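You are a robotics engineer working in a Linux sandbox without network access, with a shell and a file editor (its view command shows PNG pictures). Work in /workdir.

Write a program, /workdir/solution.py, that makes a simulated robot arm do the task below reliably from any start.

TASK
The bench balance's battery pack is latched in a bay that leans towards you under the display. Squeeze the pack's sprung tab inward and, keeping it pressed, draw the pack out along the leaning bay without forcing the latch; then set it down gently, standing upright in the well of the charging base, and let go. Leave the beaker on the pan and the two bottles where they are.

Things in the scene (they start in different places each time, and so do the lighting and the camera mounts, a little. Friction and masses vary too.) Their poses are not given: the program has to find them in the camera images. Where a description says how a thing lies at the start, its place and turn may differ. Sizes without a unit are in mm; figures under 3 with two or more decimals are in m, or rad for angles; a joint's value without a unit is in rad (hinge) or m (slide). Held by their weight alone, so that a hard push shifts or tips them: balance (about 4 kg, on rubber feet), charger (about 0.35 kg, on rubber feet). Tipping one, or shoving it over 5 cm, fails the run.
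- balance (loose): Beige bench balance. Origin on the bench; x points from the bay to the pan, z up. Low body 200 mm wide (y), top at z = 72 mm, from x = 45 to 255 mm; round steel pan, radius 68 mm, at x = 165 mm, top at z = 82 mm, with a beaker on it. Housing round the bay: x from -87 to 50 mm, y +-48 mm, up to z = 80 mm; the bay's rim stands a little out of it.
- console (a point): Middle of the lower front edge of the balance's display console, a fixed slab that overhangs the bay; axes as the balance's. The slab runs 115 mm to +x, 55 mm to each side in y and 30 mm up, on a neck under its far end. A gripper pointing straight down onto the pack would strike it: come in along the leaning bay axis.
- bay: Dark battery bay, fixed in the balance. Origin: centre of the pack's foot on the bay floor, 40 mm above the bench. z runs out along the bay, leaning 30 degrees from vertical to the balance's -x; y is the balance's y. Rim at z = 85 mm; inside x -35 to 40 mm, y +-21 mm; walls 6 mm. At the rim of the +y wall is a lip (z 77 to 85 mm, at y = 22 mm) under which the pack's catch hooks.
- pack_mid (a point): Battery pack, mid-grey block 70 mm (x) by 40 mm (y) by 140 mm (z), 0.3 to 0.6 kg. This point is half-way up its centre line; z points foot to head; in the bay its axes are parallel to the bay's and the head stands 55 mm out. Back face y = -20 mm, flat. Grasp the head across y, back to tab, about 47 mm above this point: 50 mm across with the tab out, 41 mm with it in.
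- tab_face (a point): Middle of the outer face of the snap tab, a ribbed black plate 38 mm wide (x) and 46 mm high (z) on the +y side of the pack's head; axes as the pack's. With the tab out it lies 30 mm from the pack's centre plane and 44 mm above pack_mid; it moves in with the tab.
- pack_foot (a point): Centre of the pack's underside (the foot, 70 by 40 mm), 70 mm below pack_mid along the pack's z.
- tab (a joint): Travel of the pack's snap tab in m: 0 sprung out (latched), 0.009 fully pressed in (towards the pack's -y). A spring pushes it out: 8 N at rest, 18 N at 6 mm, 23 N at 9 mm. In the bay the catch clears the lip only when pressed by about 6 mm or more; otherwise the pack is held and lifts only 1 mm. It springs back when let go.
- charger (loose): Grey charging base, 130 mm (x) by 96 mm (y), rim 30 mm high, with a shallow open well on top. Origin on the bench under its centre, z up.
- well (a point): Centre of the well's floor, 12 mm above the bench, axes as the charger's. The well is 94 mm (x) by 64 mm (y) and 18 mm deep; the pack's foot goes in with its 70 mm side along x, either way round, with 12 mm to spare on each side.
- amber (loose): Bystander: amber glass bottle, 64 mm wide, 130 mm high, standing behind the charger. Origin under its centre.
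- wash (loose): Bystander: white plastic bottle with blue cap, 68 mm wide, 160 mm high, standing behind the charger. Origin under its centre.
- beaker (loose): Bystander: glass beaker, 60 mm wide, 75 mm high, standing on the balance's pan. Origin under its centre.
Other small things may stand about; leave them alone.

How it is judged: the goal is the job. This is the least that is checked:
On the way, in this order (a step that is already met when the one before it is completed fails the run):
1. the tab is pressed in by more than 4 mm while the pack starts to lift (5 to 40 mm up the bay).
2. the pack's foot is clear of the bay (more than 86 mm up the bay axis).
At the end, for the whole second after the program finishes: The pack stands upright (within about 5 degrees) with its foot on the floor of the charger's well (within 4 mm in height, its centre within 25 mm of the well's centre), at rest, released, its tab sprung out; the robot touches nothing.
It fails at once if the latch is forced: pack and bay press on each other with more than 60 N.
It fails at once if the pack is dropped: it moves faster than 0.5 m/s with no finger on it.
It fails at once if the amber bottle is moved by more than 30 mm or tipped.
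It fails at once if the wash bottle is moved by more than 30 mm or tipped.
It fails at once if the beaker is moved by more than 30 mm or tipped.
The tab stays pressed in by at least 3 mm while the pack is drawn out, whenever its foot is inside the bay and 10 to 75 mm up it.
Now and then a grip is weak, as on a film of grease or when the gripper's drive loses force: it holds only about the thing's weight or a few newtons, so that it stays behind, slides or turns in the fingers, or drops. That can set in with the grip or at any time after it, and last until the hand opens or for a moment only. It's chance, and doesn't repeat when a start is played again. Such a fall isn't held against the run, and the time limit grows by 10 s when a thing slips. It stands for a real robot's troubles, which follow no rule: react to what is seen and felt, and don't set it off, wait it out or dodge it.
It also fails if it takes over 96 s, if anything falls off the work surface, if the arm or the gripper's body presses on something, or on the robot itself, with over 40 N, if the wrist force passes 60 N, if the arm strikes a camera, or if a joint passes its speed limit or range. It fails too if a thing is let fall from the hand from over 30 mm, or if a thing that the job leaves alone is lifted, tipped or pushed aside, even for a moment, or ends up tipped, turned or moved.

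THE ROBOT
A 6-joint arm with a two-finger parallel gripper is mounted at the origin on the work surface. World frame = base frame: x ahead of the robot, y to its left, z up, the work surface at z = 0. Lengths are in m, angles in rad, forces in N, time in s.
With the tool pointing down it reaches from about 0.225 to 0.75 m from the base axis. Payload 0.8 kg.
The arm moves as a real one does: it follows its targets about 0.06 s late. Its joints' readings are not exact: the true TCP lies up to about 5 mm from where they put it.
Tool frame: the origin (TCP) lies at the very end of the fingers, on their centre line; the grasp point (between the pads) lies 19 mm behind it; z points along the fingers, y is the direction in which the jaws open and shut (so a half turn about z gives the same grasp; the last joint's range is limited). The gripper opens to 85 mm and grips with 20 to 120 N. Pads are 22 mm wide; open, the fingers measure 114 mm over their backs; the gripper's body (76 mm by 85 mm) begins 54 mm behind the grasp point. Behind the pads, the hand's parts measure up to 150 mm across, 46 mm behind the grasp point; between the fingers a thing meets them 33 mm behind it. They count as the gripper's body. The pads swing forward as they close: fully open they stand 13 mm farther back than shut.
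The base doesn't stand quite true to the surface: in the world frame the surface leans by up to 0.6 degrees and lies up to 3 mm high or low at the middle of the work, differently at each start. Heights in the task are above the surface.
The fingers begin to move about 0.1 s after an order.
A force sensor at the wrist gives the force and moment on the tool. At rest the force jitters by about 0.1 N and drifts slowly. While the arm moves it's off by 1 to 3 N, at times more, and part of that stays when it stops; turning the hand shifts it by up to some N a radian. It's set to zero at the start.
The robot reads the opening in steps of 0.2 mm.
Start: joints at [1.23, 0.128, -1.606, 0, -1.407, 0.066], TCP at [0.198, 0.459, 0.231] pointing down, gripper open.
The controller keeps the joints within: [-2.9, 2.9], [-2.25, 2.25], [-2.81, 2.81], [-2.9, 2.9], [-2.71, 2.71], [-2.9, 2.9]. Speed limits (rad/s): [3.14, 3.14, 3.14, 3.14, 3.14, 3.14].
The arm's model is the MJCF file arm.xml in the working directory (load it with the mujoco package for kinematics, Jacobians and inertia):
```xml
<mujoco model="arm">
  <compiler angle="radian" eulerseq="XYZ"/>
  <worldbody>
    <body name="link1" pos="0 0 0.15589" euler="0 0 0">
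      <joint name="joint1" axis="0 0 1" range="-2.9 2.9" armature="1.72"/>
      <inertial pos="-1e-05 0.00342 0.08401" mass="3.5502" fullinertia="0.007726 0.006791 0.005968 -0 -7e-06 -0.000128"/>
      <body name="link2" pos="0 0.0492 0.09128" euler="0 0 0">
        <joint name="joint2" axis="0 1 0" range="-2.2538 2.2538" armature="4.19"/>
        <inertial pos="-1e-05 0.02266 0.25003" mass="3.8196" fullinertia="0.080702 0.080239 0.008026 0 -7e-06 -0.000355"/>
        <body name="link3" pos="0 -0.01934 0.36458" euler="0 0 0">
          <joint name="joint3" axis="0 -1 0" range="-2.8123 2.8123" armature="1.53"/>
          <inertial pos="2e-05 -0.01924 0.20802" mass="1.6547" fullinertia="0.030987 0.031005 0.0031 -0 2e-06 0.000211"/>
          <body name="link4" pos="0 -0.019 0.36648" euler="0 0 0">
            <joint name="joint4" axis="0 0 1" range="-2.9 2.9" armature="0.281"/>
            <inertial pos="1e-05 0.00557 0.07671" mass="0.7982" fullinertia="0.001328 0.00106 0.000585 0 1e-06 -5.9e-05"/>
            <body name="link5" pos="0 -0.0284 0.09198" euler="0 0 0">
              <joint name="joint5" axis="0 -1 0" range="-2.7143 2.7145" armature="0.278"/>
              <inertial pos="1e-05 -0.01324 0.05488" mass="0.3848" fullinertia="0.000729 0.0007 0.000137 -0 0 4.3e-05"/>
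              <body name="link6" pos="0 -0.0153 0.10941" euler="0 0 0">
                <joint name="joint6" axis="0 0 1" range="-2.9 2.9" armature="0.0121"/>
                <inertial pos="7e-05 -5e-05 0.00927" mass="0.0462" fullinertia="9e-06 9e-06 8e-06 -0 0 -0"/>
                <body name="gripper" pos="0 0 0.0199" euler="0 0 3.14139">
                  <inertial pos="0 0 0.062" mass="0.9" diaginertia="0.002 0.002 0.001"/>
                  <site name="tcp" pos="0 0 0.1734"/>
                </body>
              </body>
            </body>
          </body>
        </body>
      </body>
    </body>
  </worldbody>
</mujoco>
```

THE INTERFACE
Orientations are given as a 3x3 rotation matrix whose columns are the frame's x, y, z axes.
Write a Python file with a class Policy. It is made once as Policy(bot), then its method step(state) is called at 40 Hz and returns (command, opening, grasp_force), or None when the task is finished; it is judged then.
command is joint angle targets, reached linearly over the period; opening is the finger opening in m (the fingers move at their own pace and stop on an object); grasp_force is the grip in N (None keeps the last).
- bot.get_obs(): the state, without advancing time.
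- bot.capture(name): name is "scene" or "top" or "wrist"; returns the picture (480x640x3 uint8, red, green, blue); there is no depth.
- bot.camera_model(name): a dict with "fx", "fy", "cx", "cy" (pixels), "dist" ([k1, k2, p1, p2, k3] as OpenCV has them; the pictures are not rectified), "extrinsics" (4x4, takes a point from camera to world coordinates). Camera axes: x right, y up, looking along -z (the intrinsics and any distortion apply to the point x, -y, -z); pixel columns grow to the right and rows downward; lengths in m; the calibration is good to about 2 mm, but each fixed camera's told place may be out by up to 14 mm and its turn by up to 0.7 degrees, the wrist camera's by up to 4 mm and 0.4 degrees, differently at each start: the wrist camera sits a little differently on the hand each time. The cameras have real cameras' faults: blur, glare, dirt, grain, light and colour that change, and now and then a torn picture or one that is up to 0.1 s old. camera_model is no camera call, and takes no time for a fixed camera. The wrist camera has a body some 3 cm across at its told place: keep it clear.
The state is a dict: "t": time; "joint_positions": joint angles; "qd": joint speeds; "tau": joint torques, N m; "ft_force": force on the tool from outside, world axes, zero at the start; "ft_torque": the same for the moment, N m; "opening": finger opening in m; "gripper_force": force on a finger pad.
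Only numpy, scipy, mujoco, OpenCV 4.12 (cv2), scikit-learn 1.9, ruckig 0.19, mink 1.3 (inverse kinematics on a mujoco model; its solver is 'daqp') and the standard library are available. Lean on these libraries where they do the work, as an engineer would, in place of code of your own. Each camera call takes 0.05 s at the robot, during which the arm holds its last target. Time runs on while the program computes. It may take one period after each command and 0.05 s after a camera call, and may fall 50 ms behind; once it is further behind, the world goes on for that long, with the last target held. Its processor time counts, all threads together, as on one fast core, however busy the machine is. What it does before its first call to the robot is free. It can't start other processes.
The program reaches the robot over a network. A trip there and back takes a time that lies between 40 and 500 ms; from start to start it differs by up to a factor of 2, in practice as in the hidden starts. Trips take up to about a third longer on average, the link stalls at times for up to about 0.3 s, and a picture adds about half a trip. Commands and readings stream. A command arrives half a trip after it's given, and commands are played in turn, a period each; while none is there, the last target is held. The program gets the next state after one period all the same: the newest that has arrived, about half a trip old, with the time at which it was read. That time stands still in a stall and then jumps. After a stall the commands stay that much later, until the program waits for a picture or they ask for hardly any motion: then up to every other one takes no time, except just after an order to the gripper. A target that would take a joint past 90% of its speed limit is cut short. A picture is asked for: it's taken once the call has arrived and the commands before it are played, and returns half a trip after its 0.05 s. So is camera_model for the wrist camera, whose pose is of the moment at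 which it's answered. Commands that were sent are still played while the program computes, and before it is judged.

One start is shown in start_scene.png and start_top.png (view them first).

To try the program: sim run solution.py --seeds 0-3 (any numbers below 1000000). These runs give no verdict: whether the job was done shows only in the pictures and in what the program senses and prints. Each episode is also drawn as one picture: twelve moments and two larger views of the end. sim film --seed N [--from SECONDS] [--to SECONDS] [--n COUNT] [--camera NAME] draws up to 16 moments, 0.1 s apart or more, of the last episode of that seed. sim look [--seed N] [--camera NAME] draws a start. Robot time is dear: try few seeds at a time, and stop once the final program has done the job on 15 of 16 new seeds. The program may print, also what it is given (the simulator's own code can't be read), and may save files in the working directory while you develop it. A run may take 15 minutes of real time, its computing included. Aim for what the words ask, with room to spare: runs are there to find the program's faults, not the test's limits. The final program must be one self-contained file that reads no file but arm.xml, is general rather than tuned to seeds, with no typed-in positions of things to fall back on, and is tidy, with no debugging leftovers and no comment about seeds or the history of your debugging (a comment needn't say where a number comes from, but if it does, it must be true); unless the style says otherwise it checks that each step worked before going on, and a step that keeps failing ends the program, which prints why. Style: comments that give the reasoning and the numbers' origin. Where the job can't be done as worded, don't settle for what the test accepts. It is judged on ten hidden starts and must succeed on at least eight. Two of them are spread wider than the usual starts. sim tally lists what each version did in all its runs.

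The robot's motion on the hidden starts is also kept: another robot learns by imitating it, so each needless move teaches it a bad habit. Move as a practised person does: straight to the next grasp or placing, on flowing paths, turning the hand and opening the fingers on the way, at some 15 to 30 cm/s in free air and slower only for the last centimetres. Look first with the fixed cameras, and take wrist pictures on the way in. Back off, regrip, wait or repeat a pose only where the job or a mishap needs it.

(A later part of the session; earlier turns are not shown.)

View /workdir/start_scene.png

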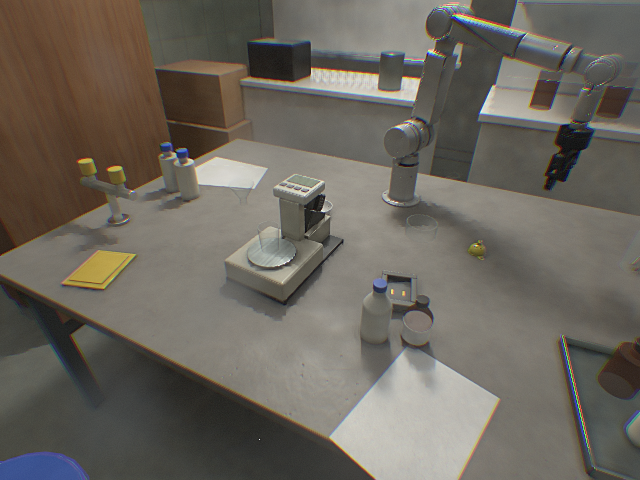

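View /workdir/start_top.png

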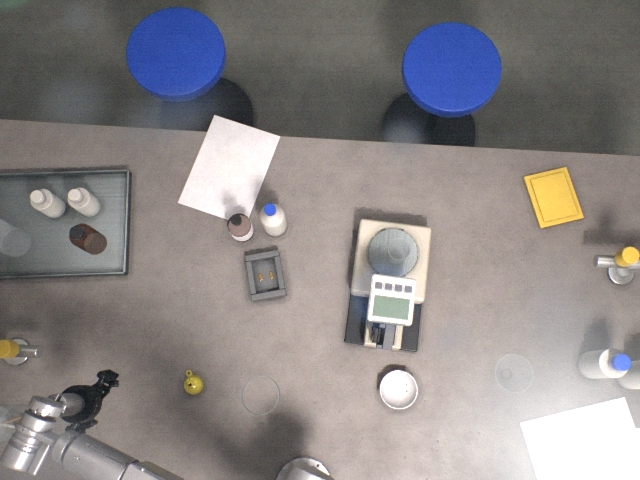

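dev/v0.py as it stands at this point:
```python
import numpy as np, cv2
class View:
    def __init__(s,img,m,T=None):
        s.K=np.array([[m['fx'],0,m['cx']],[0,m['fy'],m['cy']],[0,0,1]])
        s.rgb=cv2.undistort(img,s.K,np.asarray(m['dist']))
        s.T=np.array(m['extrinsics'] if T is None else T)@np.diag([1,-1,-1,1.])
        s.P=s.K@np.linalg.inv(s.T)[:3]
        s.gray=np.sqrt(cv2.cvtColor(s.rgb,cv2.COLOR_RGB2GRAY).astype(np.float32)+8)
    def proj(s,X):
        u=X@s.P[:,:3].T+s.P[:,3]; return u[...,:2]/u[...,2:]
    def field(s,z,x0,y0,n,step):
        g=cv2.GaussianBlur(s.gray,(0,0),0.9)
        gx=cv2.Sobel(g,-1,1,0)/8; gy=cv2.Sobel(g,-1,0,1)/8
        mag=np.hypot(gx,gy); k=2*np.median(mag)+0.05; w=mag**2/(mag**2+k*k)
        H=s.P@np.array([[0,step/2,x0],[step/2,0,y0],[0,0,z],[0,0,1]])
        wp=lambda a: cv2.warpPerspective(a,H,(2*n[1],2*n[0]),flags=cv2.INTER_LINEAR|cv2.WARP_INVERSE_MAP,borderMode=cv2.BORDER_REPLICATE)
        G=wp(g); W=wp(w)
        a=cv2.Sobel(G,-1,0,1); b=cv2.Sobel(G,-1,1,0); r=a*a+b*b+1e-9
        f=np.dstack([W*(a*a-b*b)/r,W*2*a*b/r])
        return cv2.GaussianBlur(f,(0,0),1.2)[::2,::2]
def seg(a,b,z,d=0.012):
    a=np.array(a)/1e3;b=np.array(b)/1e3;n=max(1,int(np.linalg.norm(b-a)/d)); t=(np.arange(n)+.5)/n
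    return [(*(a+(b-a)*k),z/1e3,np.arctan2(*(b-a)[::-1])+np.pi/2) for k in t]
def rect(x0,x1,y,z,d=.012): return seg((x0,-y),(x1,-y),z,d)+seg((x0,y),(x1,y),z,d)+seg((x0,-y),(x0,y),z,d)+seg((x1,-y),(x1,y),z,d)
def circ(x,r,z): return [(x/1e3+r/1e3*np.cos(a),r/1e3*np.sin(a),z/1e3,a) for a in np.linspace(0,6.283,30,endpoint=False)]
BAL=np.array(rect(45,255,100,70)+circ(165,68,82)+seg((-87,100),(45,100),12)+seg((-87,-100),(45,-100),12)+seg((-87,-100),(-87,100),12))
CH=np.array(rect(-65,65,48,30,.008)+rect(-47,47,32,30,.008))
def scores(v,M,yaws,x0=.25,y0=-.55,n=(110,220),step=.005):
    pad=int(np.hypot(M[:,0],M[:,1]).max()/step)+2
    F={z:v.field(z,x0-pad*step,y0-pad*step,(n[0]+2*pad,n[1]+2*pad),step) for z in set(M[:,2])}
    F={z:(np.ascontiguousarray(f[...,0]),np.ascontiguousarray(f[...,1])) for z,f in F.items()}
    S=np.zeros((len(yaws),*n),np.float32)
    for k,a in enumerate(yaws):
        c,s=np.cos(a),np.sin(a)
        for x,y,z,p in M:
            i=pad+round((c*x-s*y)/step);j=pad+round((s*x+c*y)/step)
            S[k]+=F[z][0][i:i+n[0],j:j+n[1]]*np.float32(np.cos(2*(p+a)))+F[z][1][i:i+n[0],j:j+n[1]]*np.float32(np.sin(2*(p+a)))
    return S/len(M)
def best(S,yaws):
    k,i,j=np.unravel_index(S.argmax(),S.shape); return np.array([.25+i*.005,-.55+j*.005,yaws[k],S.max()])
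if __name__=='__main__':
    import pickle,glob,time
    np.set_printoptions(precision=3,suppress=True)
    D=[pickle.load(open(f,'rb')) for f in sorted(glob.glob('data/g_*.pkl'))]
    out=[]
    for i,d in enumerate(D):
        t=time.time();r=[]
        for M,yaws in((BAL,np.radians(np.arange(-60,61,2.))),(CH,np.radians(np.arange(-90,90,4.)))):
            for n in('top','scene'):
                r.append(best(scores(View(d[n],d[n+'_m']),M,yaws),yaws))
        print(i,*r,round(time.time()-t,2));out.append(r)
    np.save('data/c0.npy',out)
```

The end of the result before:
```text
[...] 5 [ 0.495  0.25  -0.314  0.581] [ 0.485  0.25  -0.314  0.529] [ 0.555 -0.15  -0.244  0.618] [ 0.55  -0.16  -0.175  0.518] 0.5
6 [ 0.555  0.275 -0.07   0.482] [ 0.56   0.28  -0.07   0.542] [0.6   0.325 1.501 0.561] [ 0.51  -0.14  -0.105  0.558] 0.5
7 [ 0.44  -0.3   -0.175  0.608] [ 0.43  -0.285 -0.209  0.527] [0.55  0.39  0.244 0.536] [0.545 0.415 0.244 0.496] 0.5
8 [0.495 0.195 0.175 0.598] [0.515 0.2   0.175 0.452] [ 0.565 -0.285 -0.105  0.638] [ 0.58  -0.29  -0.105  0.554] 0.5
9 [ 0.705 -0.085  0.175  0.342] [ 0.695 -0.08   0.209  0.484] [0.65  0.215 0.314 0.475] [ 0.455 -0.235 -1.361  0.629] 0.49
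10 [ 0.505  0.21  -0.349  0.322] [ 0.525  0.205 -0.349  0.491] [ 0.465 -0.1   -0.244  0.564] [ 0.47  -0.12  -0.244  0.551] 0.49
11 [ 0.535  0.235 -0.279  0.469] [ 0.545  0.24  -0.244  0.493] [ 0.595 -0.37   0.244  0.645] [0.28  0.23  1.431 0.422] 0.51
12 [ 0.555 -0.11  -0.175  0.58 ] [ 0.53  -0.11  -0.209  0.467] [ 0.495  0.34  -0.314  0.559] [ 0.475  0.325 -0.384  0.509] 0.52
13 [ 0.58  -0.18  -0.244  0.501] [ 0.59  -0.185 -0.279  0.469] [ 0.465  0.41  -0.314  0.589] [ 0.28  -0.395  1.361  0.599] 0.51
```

```bash
cd /workdir; cat > dev/con.py <<'E'
import sys;sys.path.insert(0,'dev')
from v0 import *
import pickle,glob
from scipy.optimize import minimize
from scipy.ndimage import map_coordinates as mc
np.set_printoptions(precision=3,suppress=True)
D=[pickle.load(open(f,'rb')) for f in sorted(glob.glob('data/g_*.pkl'))];C=np.load('data/c0.npy')
def sc(v,M,p):
    c,s=np.cos(p[2]),np.sin(p[2]);X=np.c_[p[0]+c*M[:,0]-s*M[:,1],p[1]+s*M[:,0]+c*M[:,1],M[:,2]]
    a=M[:,3]+p[2]+np.pi/2;u=v.proj(X);t=v.proj(X+1e-3*np.c_[np.cos(a),np.sin(a),0*a])-u;t/=np.linalg.norm(t,axis=1)[:,None]
    gx=mc(v.gx,u.T[::-1],order=1);gy=mc(v.gy,u.T[::-1],order=1);g=np.abs(gx*t[:,1]-gy*t[:,0])
    return np.mean(g/(g+.5))
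rows=[]
for i in (0,2,3,4,5,7,8,11):
  d=D[i];row=[];S=0
  zs=np.arange(180,300,2);xs=np.arange(-90,20,2)
  for k,n in enumerate(('top','scene')):
    v=View(d[n],d[n+'_m']);g=cv2.GaussianBlur(v.gray,(0,0),.8);v.gx=cv2.Sobel(g,-1,1,0)/8;v.gy=cv2.Sobel(g,-1,0,1)/8
    p=C[i,k,:3];p=minimize(lambda p:-sc(v,BAL,p),p,method='Nelder-Mead',options=dict(initial_simplex=p+np.r_[np.zeros((1,3)),np.diag([.003,.003,.02])])).x
    s=np.array([[sc(v,np.array(rect(x,x+115,55,z)),p) for x in xs] for z in zs]);S=S+s
    a,b=np.unravel_index(s.argmax(),s.shape);print(i,n,zs[a],xs[b],end=' | ')
    v.p=p;row.append(v)
  a,b=np.unravel_index(S.argmax(),S.shape);print(zs[a],xs[b])
E
python dev/con.py
```

```text
0 top 230 -42 | 0 scene 220 -40 | 220 -40
2 top 188 -34 | 2 scene 220 -42 | 220 -42
3 top 222 -40 | 3 scene 224 -38 | 222 -40
4 top 218 -40 | 4 scene 228 -38 | 228 -40
5 top 226 -36 | 5 scene 230 -34 | 228 -36
7 top 206 -38 | 7 scene 206 -16 | 208 -38
8 top 210 -44 | 8 scene 214 -50 | 216 -46
11 top 228 -38 | 11 scene 230 -34 | 228 -38
```

```bash
cd /workdir; cat > dev/mk1.py <<'E'
src=open('dev/v0.py').read().split("if __name__")[0]
open('dev/probe1.py','w').write(src+'''
import mujoco,pickle,time
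from scipy.spatial.transform import Rotation as Rot
from scipy.ndimage import maximum_filter
def Rt(yaw,tilt): return Rot.from_euler('ZY',[yaw,-tilt]).as_matrix()@np.diag([1,-1,-1.])
class Policy:
    def __init__(s,bot):
        s.bot=bot;s.m=mujoco.MjModel.from_xml_path('arm.xml');s.d=mujoco.MjData(s.m);s.g=s.run();s.log=[]
    def fk(s,q):
        s.d.qpos[:]=q;mujoco.mj_kinematics(s.m,s.d);mujoco.mj_comPos(s.m,s.d);return s.d.site_xpos[0].copy(),s.d.site_xmat[0].reshape(3,3).copy()
    def ik(s,p):
        q=s.q.copy();R=Rt(*p[3:]);J=np.zeros((6,6))
        for _ in range(3):
            x,r=s.fk(q);mujoco.mj_jacSite(s.m,s.d,J[:3],J[3:],0)
            q+=np.linalg.solve(J.T@J+1e-5*np.eye(6),J.T@np.r_[p[:3]-x,Rot.from_matrix(R@r.T).as_rotvec()])
        return q
    def move(s,p):
        p0=s.p.copy();n=int(40*max(.5,np.linalg.norm((p-p0)[:3])/.18,np.abs(p-p0)[3:].max()/.7))
        for t in np.linspace(0,1,n):
            s.p=p0+(p-p0)*(10*t**3-15*t**4+6*t**5);s.q=s.ik(s.p);yield
        for _ in range(8): yield
    def snap(s):
        im=s.bot.capture('wrist');s.log.append(dict(img=im,m=s.bot.camera_model('wrist'),st=s.bot.get_obs(),p=s.p.copy()))
    def run(s):
        b=s.bot;s.q=s.st['joint_positions'].copy();x,R=s.fk(s.q);s.p=np.r_[x,np.arctan2(R[1,0],R[0,0]),0]
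        d={}
        for n in('top','scene'): d[n]=b.capture(n);d[n+'_m']=b.camera_model(n)
        V=[View(d[n],d[n+'_m']) for n in('top','scene')];r=[]
        for M,yaws in((BAL,np.radians(np.arange(-60,61,2.))),(CH,np.radians(np.arange(-40,40,4.)))):
            A,B=[scores(v,M,yaws) for v in V];r.append(best(A+maximum_filter(B,(3,13,13)),yaws))
        print(r);B,C=r;d['B']=B;d['C']=C
        Rz=Rot.from_euler('z',B[2]).as_matrix()
        for (x,y,z,dy,t) in((-.17,.06,.28,.3,.52),(-.13,0,.26,0,.52),(-.1,0,.21,0,.52),(-.16,-.08,.2,-.4,.7)):
            yield from s.move(np.r_[np.r_[B[:2],0]+Rz@[x,y,z],B[2]-dy,t]);s.snap()
        yield from s.move(np.r_[np.r_[B[:2],0]+Rz@[-.16,0,.3],B[2],.3])
        for z in(.3,.17):
            yield from s.move(np.r_[C[:2],z,C[2],0]);s.snap()
        d['log']=s.log;pickle.dump(d,open('/workdir/data/p_%d.pkl'%(time.time()*1000),'wb'))
    def step(s,st):
        s.st=st
        try: next(s.g)
        except StopIteration: return None
        return s.q,.085,None
''')
E
python dev/mk1.py; sim run dev/probe1.py --seeds 1-3; cat > dev/m2.py <<'E'
import pickle,glob,cv2,numpy as np
for k,f in enumerate(sorted(glob.glob('data/p_*.pkl'))):
    ims=[l['img'][:,:,::-1] for l in pickle.load(open(f,'rb'))['log']]
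    cv2.imwrite(f'pics/w{k}.png',np.vstack([np.hstack(ims[:3]),np.hstack(ims[3:])]))
E
python dev/m2.py
```

View /workdir/pics/w0.png

View /workdir/pics/w1.png

View /workdir/pics/w2.png

```text
seed 1: ran (15.42 s, 0.57 s of it while the program computed)
  peaks (forces smoothed over 0.04 s; joint_speed as a share of its limit): {'wrist_N': 2.75, 'joint_speed': 0.86}
  printed:
    [array([ 0.645     , -0.125     ,  0.31415927,  1.04337001]), array([ 0.56      ,  0.28      , -0.06981317,  1.00879741])]
seed 2: ran (13.93 s, 0.57 s of it while the program computed)
  peaks (forces smoothed over 0.04 s; joint_speed as a share of its limit): {'wrist_N': 2.67, 'joint_speed': 0.66}
  printed:
    [array([ 0.62      ,  0.175     , -0.27925268,  0.8977381 ]), array([ 0.57      , -0.16      , -0.27925268,  1.12415242])]
seed 3: ran (15.26 s, 0.6 s of it while the program computed)
  peaks (forces smoothed over 0.04 s; joint_speed as a share of its limit): {'wrist_N': 3.53, 'joint_speed': 0.87}
  printed:
    [array([ 0.48      , -0.175     ,  0.06981317,  1.18696308]), array([ 0.5       ,  0.245     , -0.20943951,  1.07267356])]
seed 1 drawn, picture: /workdir/pics/film_17_1.png
seed 2 drawn, picture: /workdir/pics/film_17_2.png
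seed 3 drawn, picture: /workdir/pics/film_17_3.png
3 run
```

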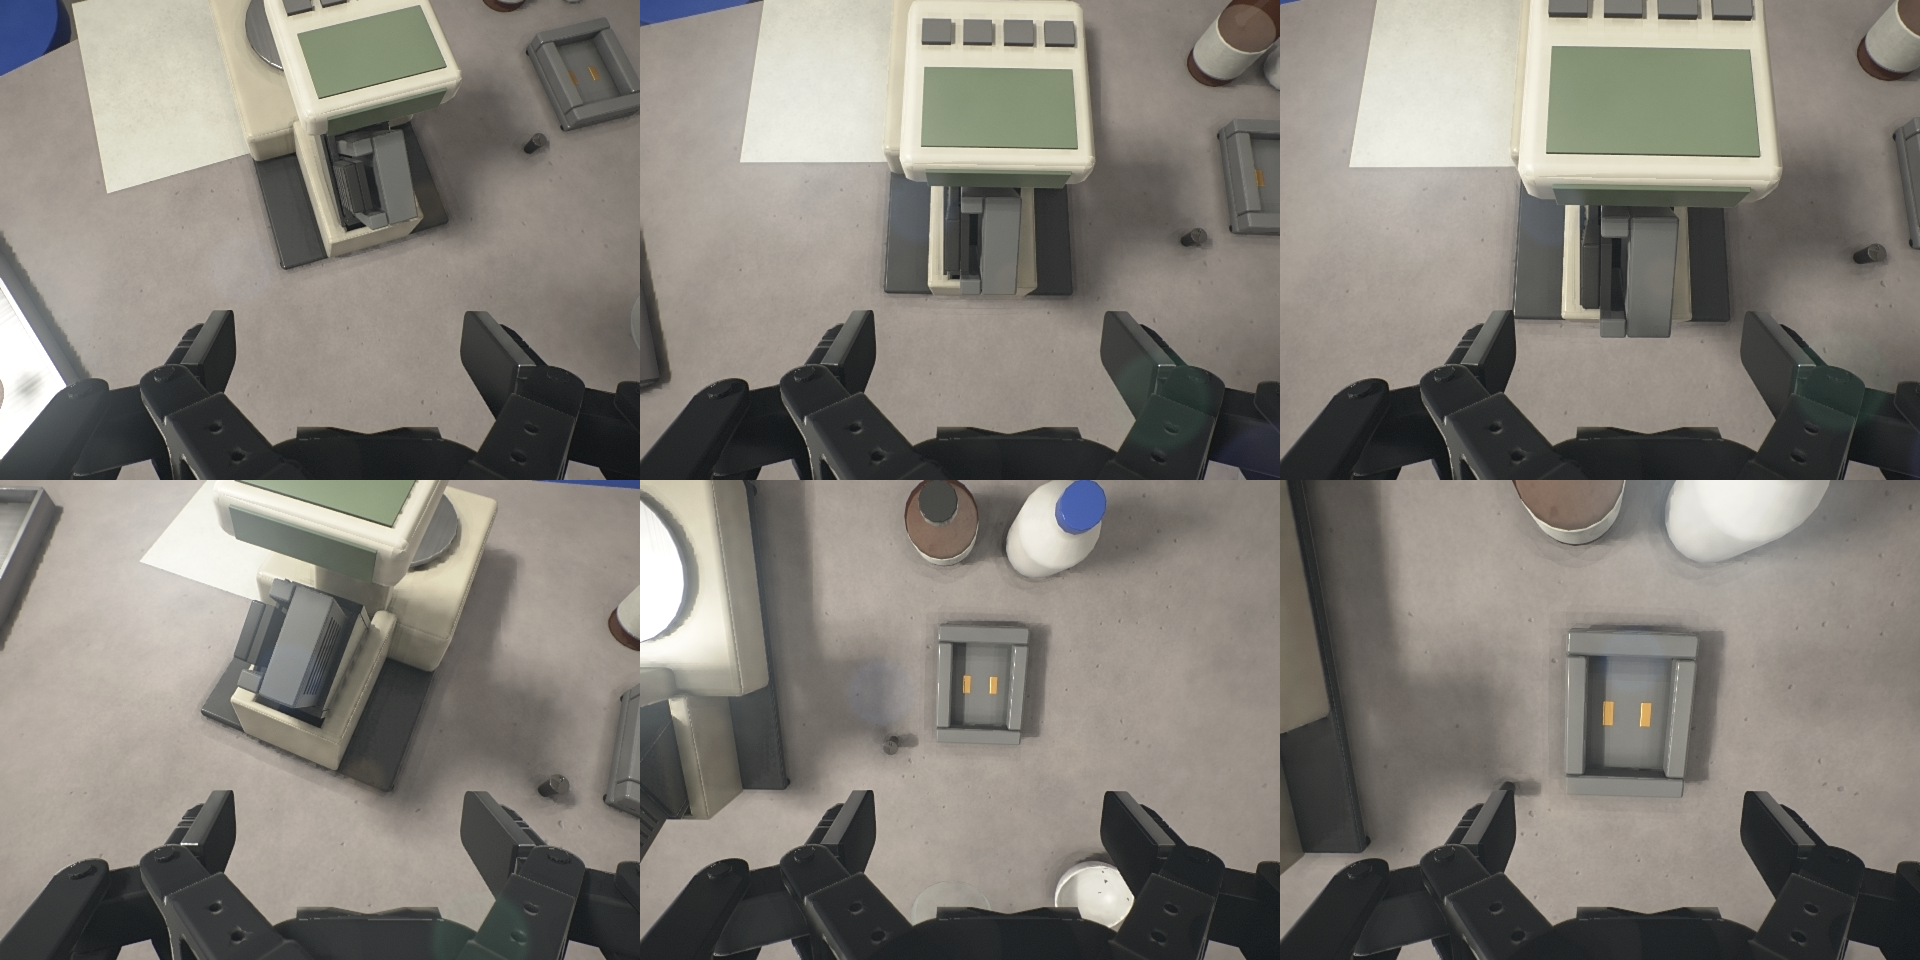

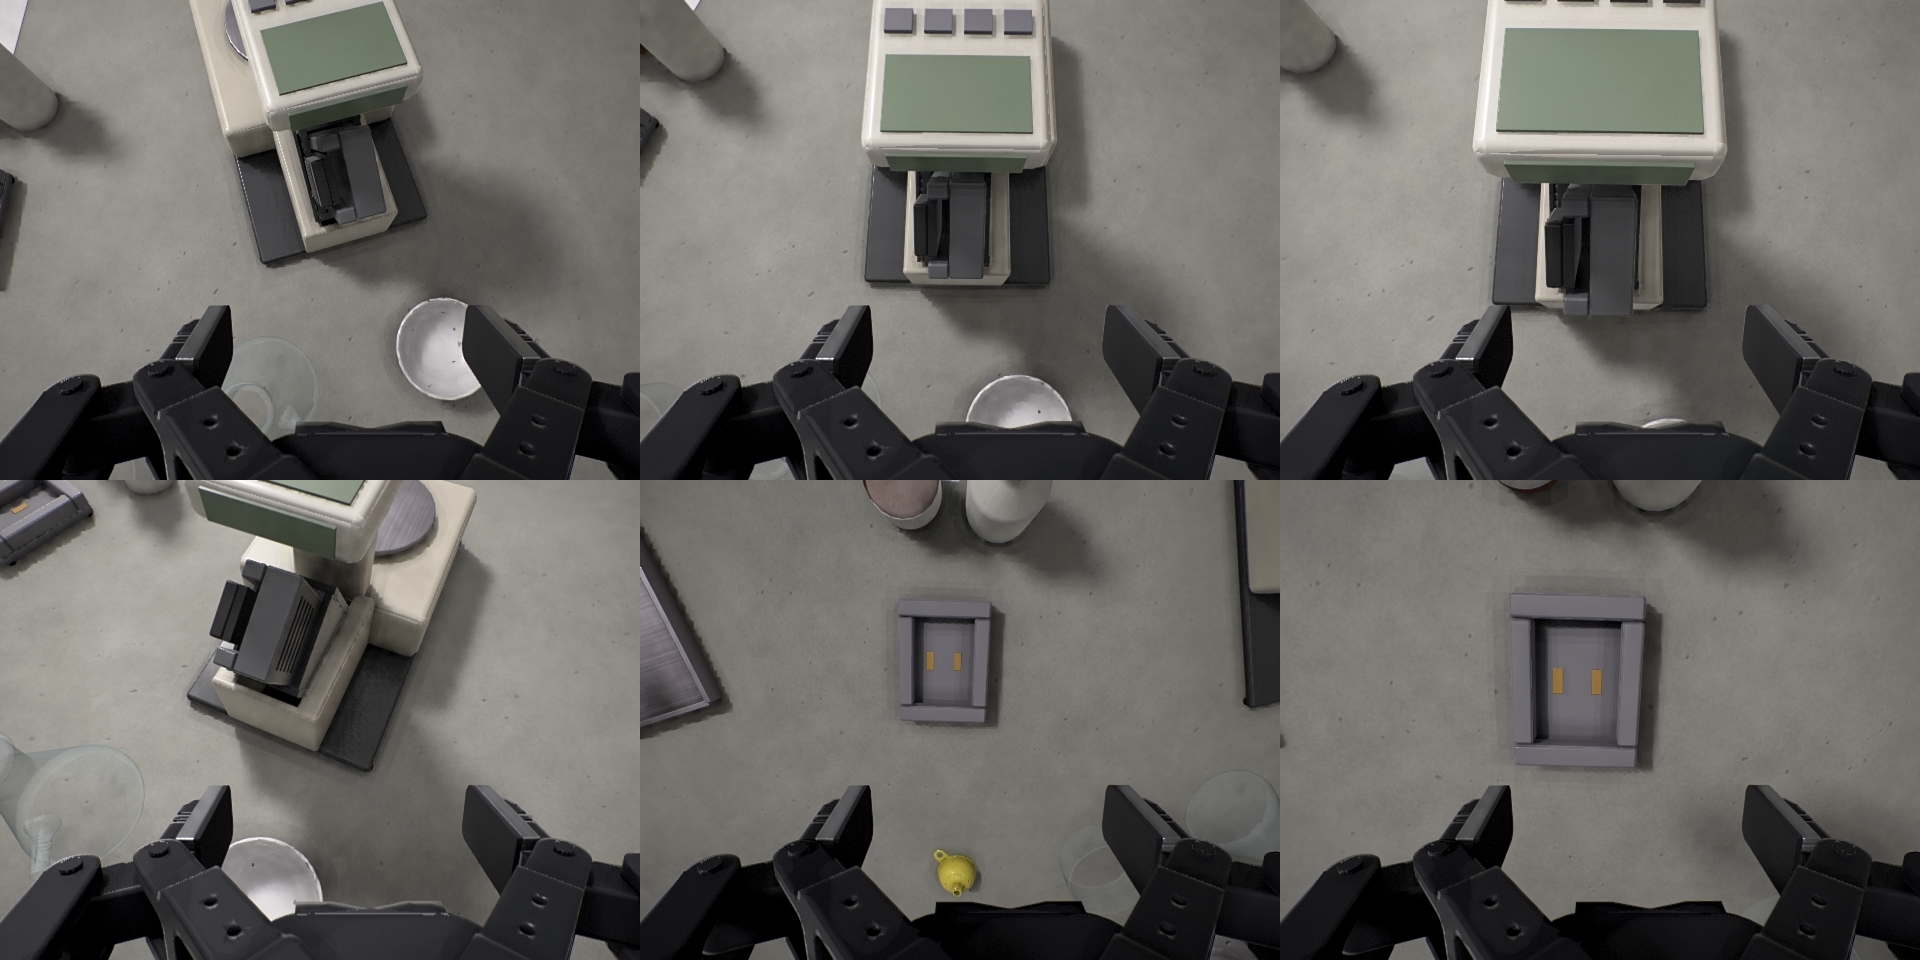

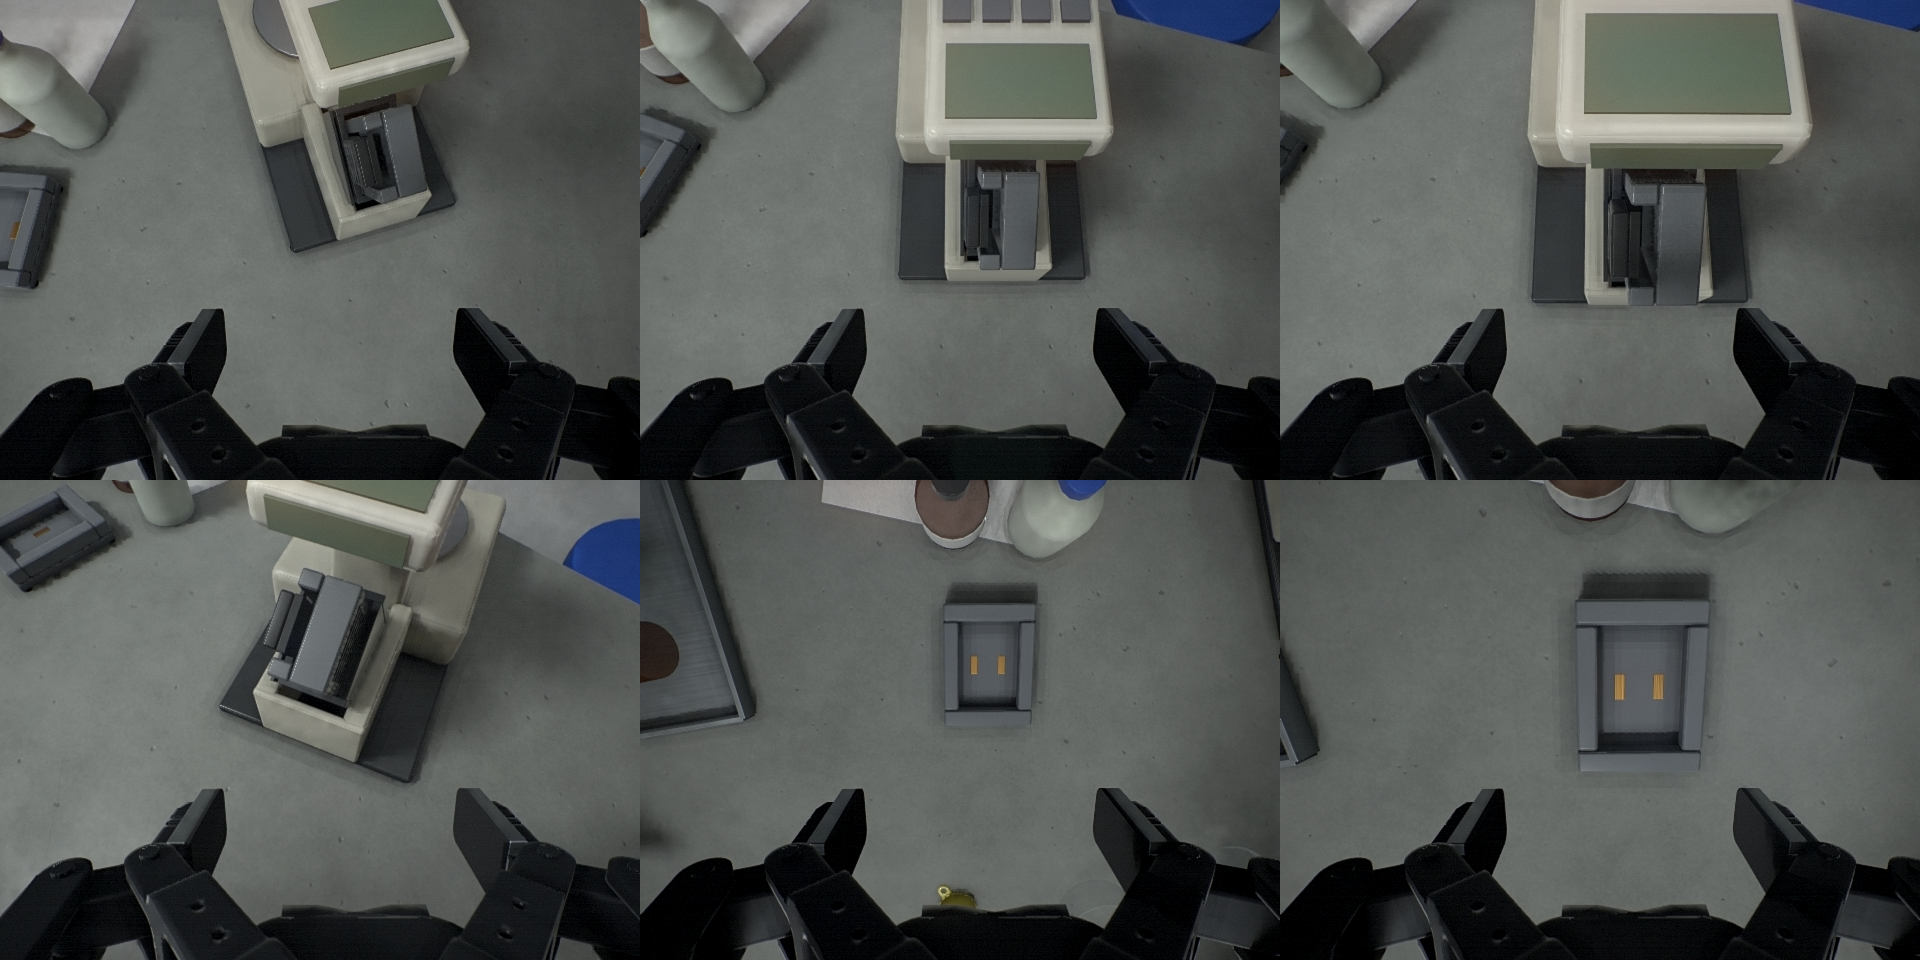

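```bash
cd /workdir; cat > dev/z2.py <<'E'
import sys;sys.path.insert(0,'dev')
from v0 import *
import pickle,glob
D=[pickle.load(open(f,'rb')) for f in sorted(glob.glob('data/p_*.pkl'))]
def crop(i,k,x,y,w,h,s):
    l=D[i]['log'][k];v=View(l['img'],l['m']);im=(255*(v.rgb/255.)**.7).astype(np.uint8)
    return cv2.resize(im[y:y+h,x:x+w,::-1],None,fx=s,fy=s,interpolation=cv2.INTER_CUBIC)
cv2.imwrite('pics/z.png',np.vstack([np.hstack([crop(0,2,220,0,300,360,3),crop(0,3,180,0,300,360,3)]),np.hstack([crop(1,2,0,280,600,200,3)])]))
E
python dev/z2.py
```

View /workdir/pics/z.png

View /workdir/pics/film_17_2.png

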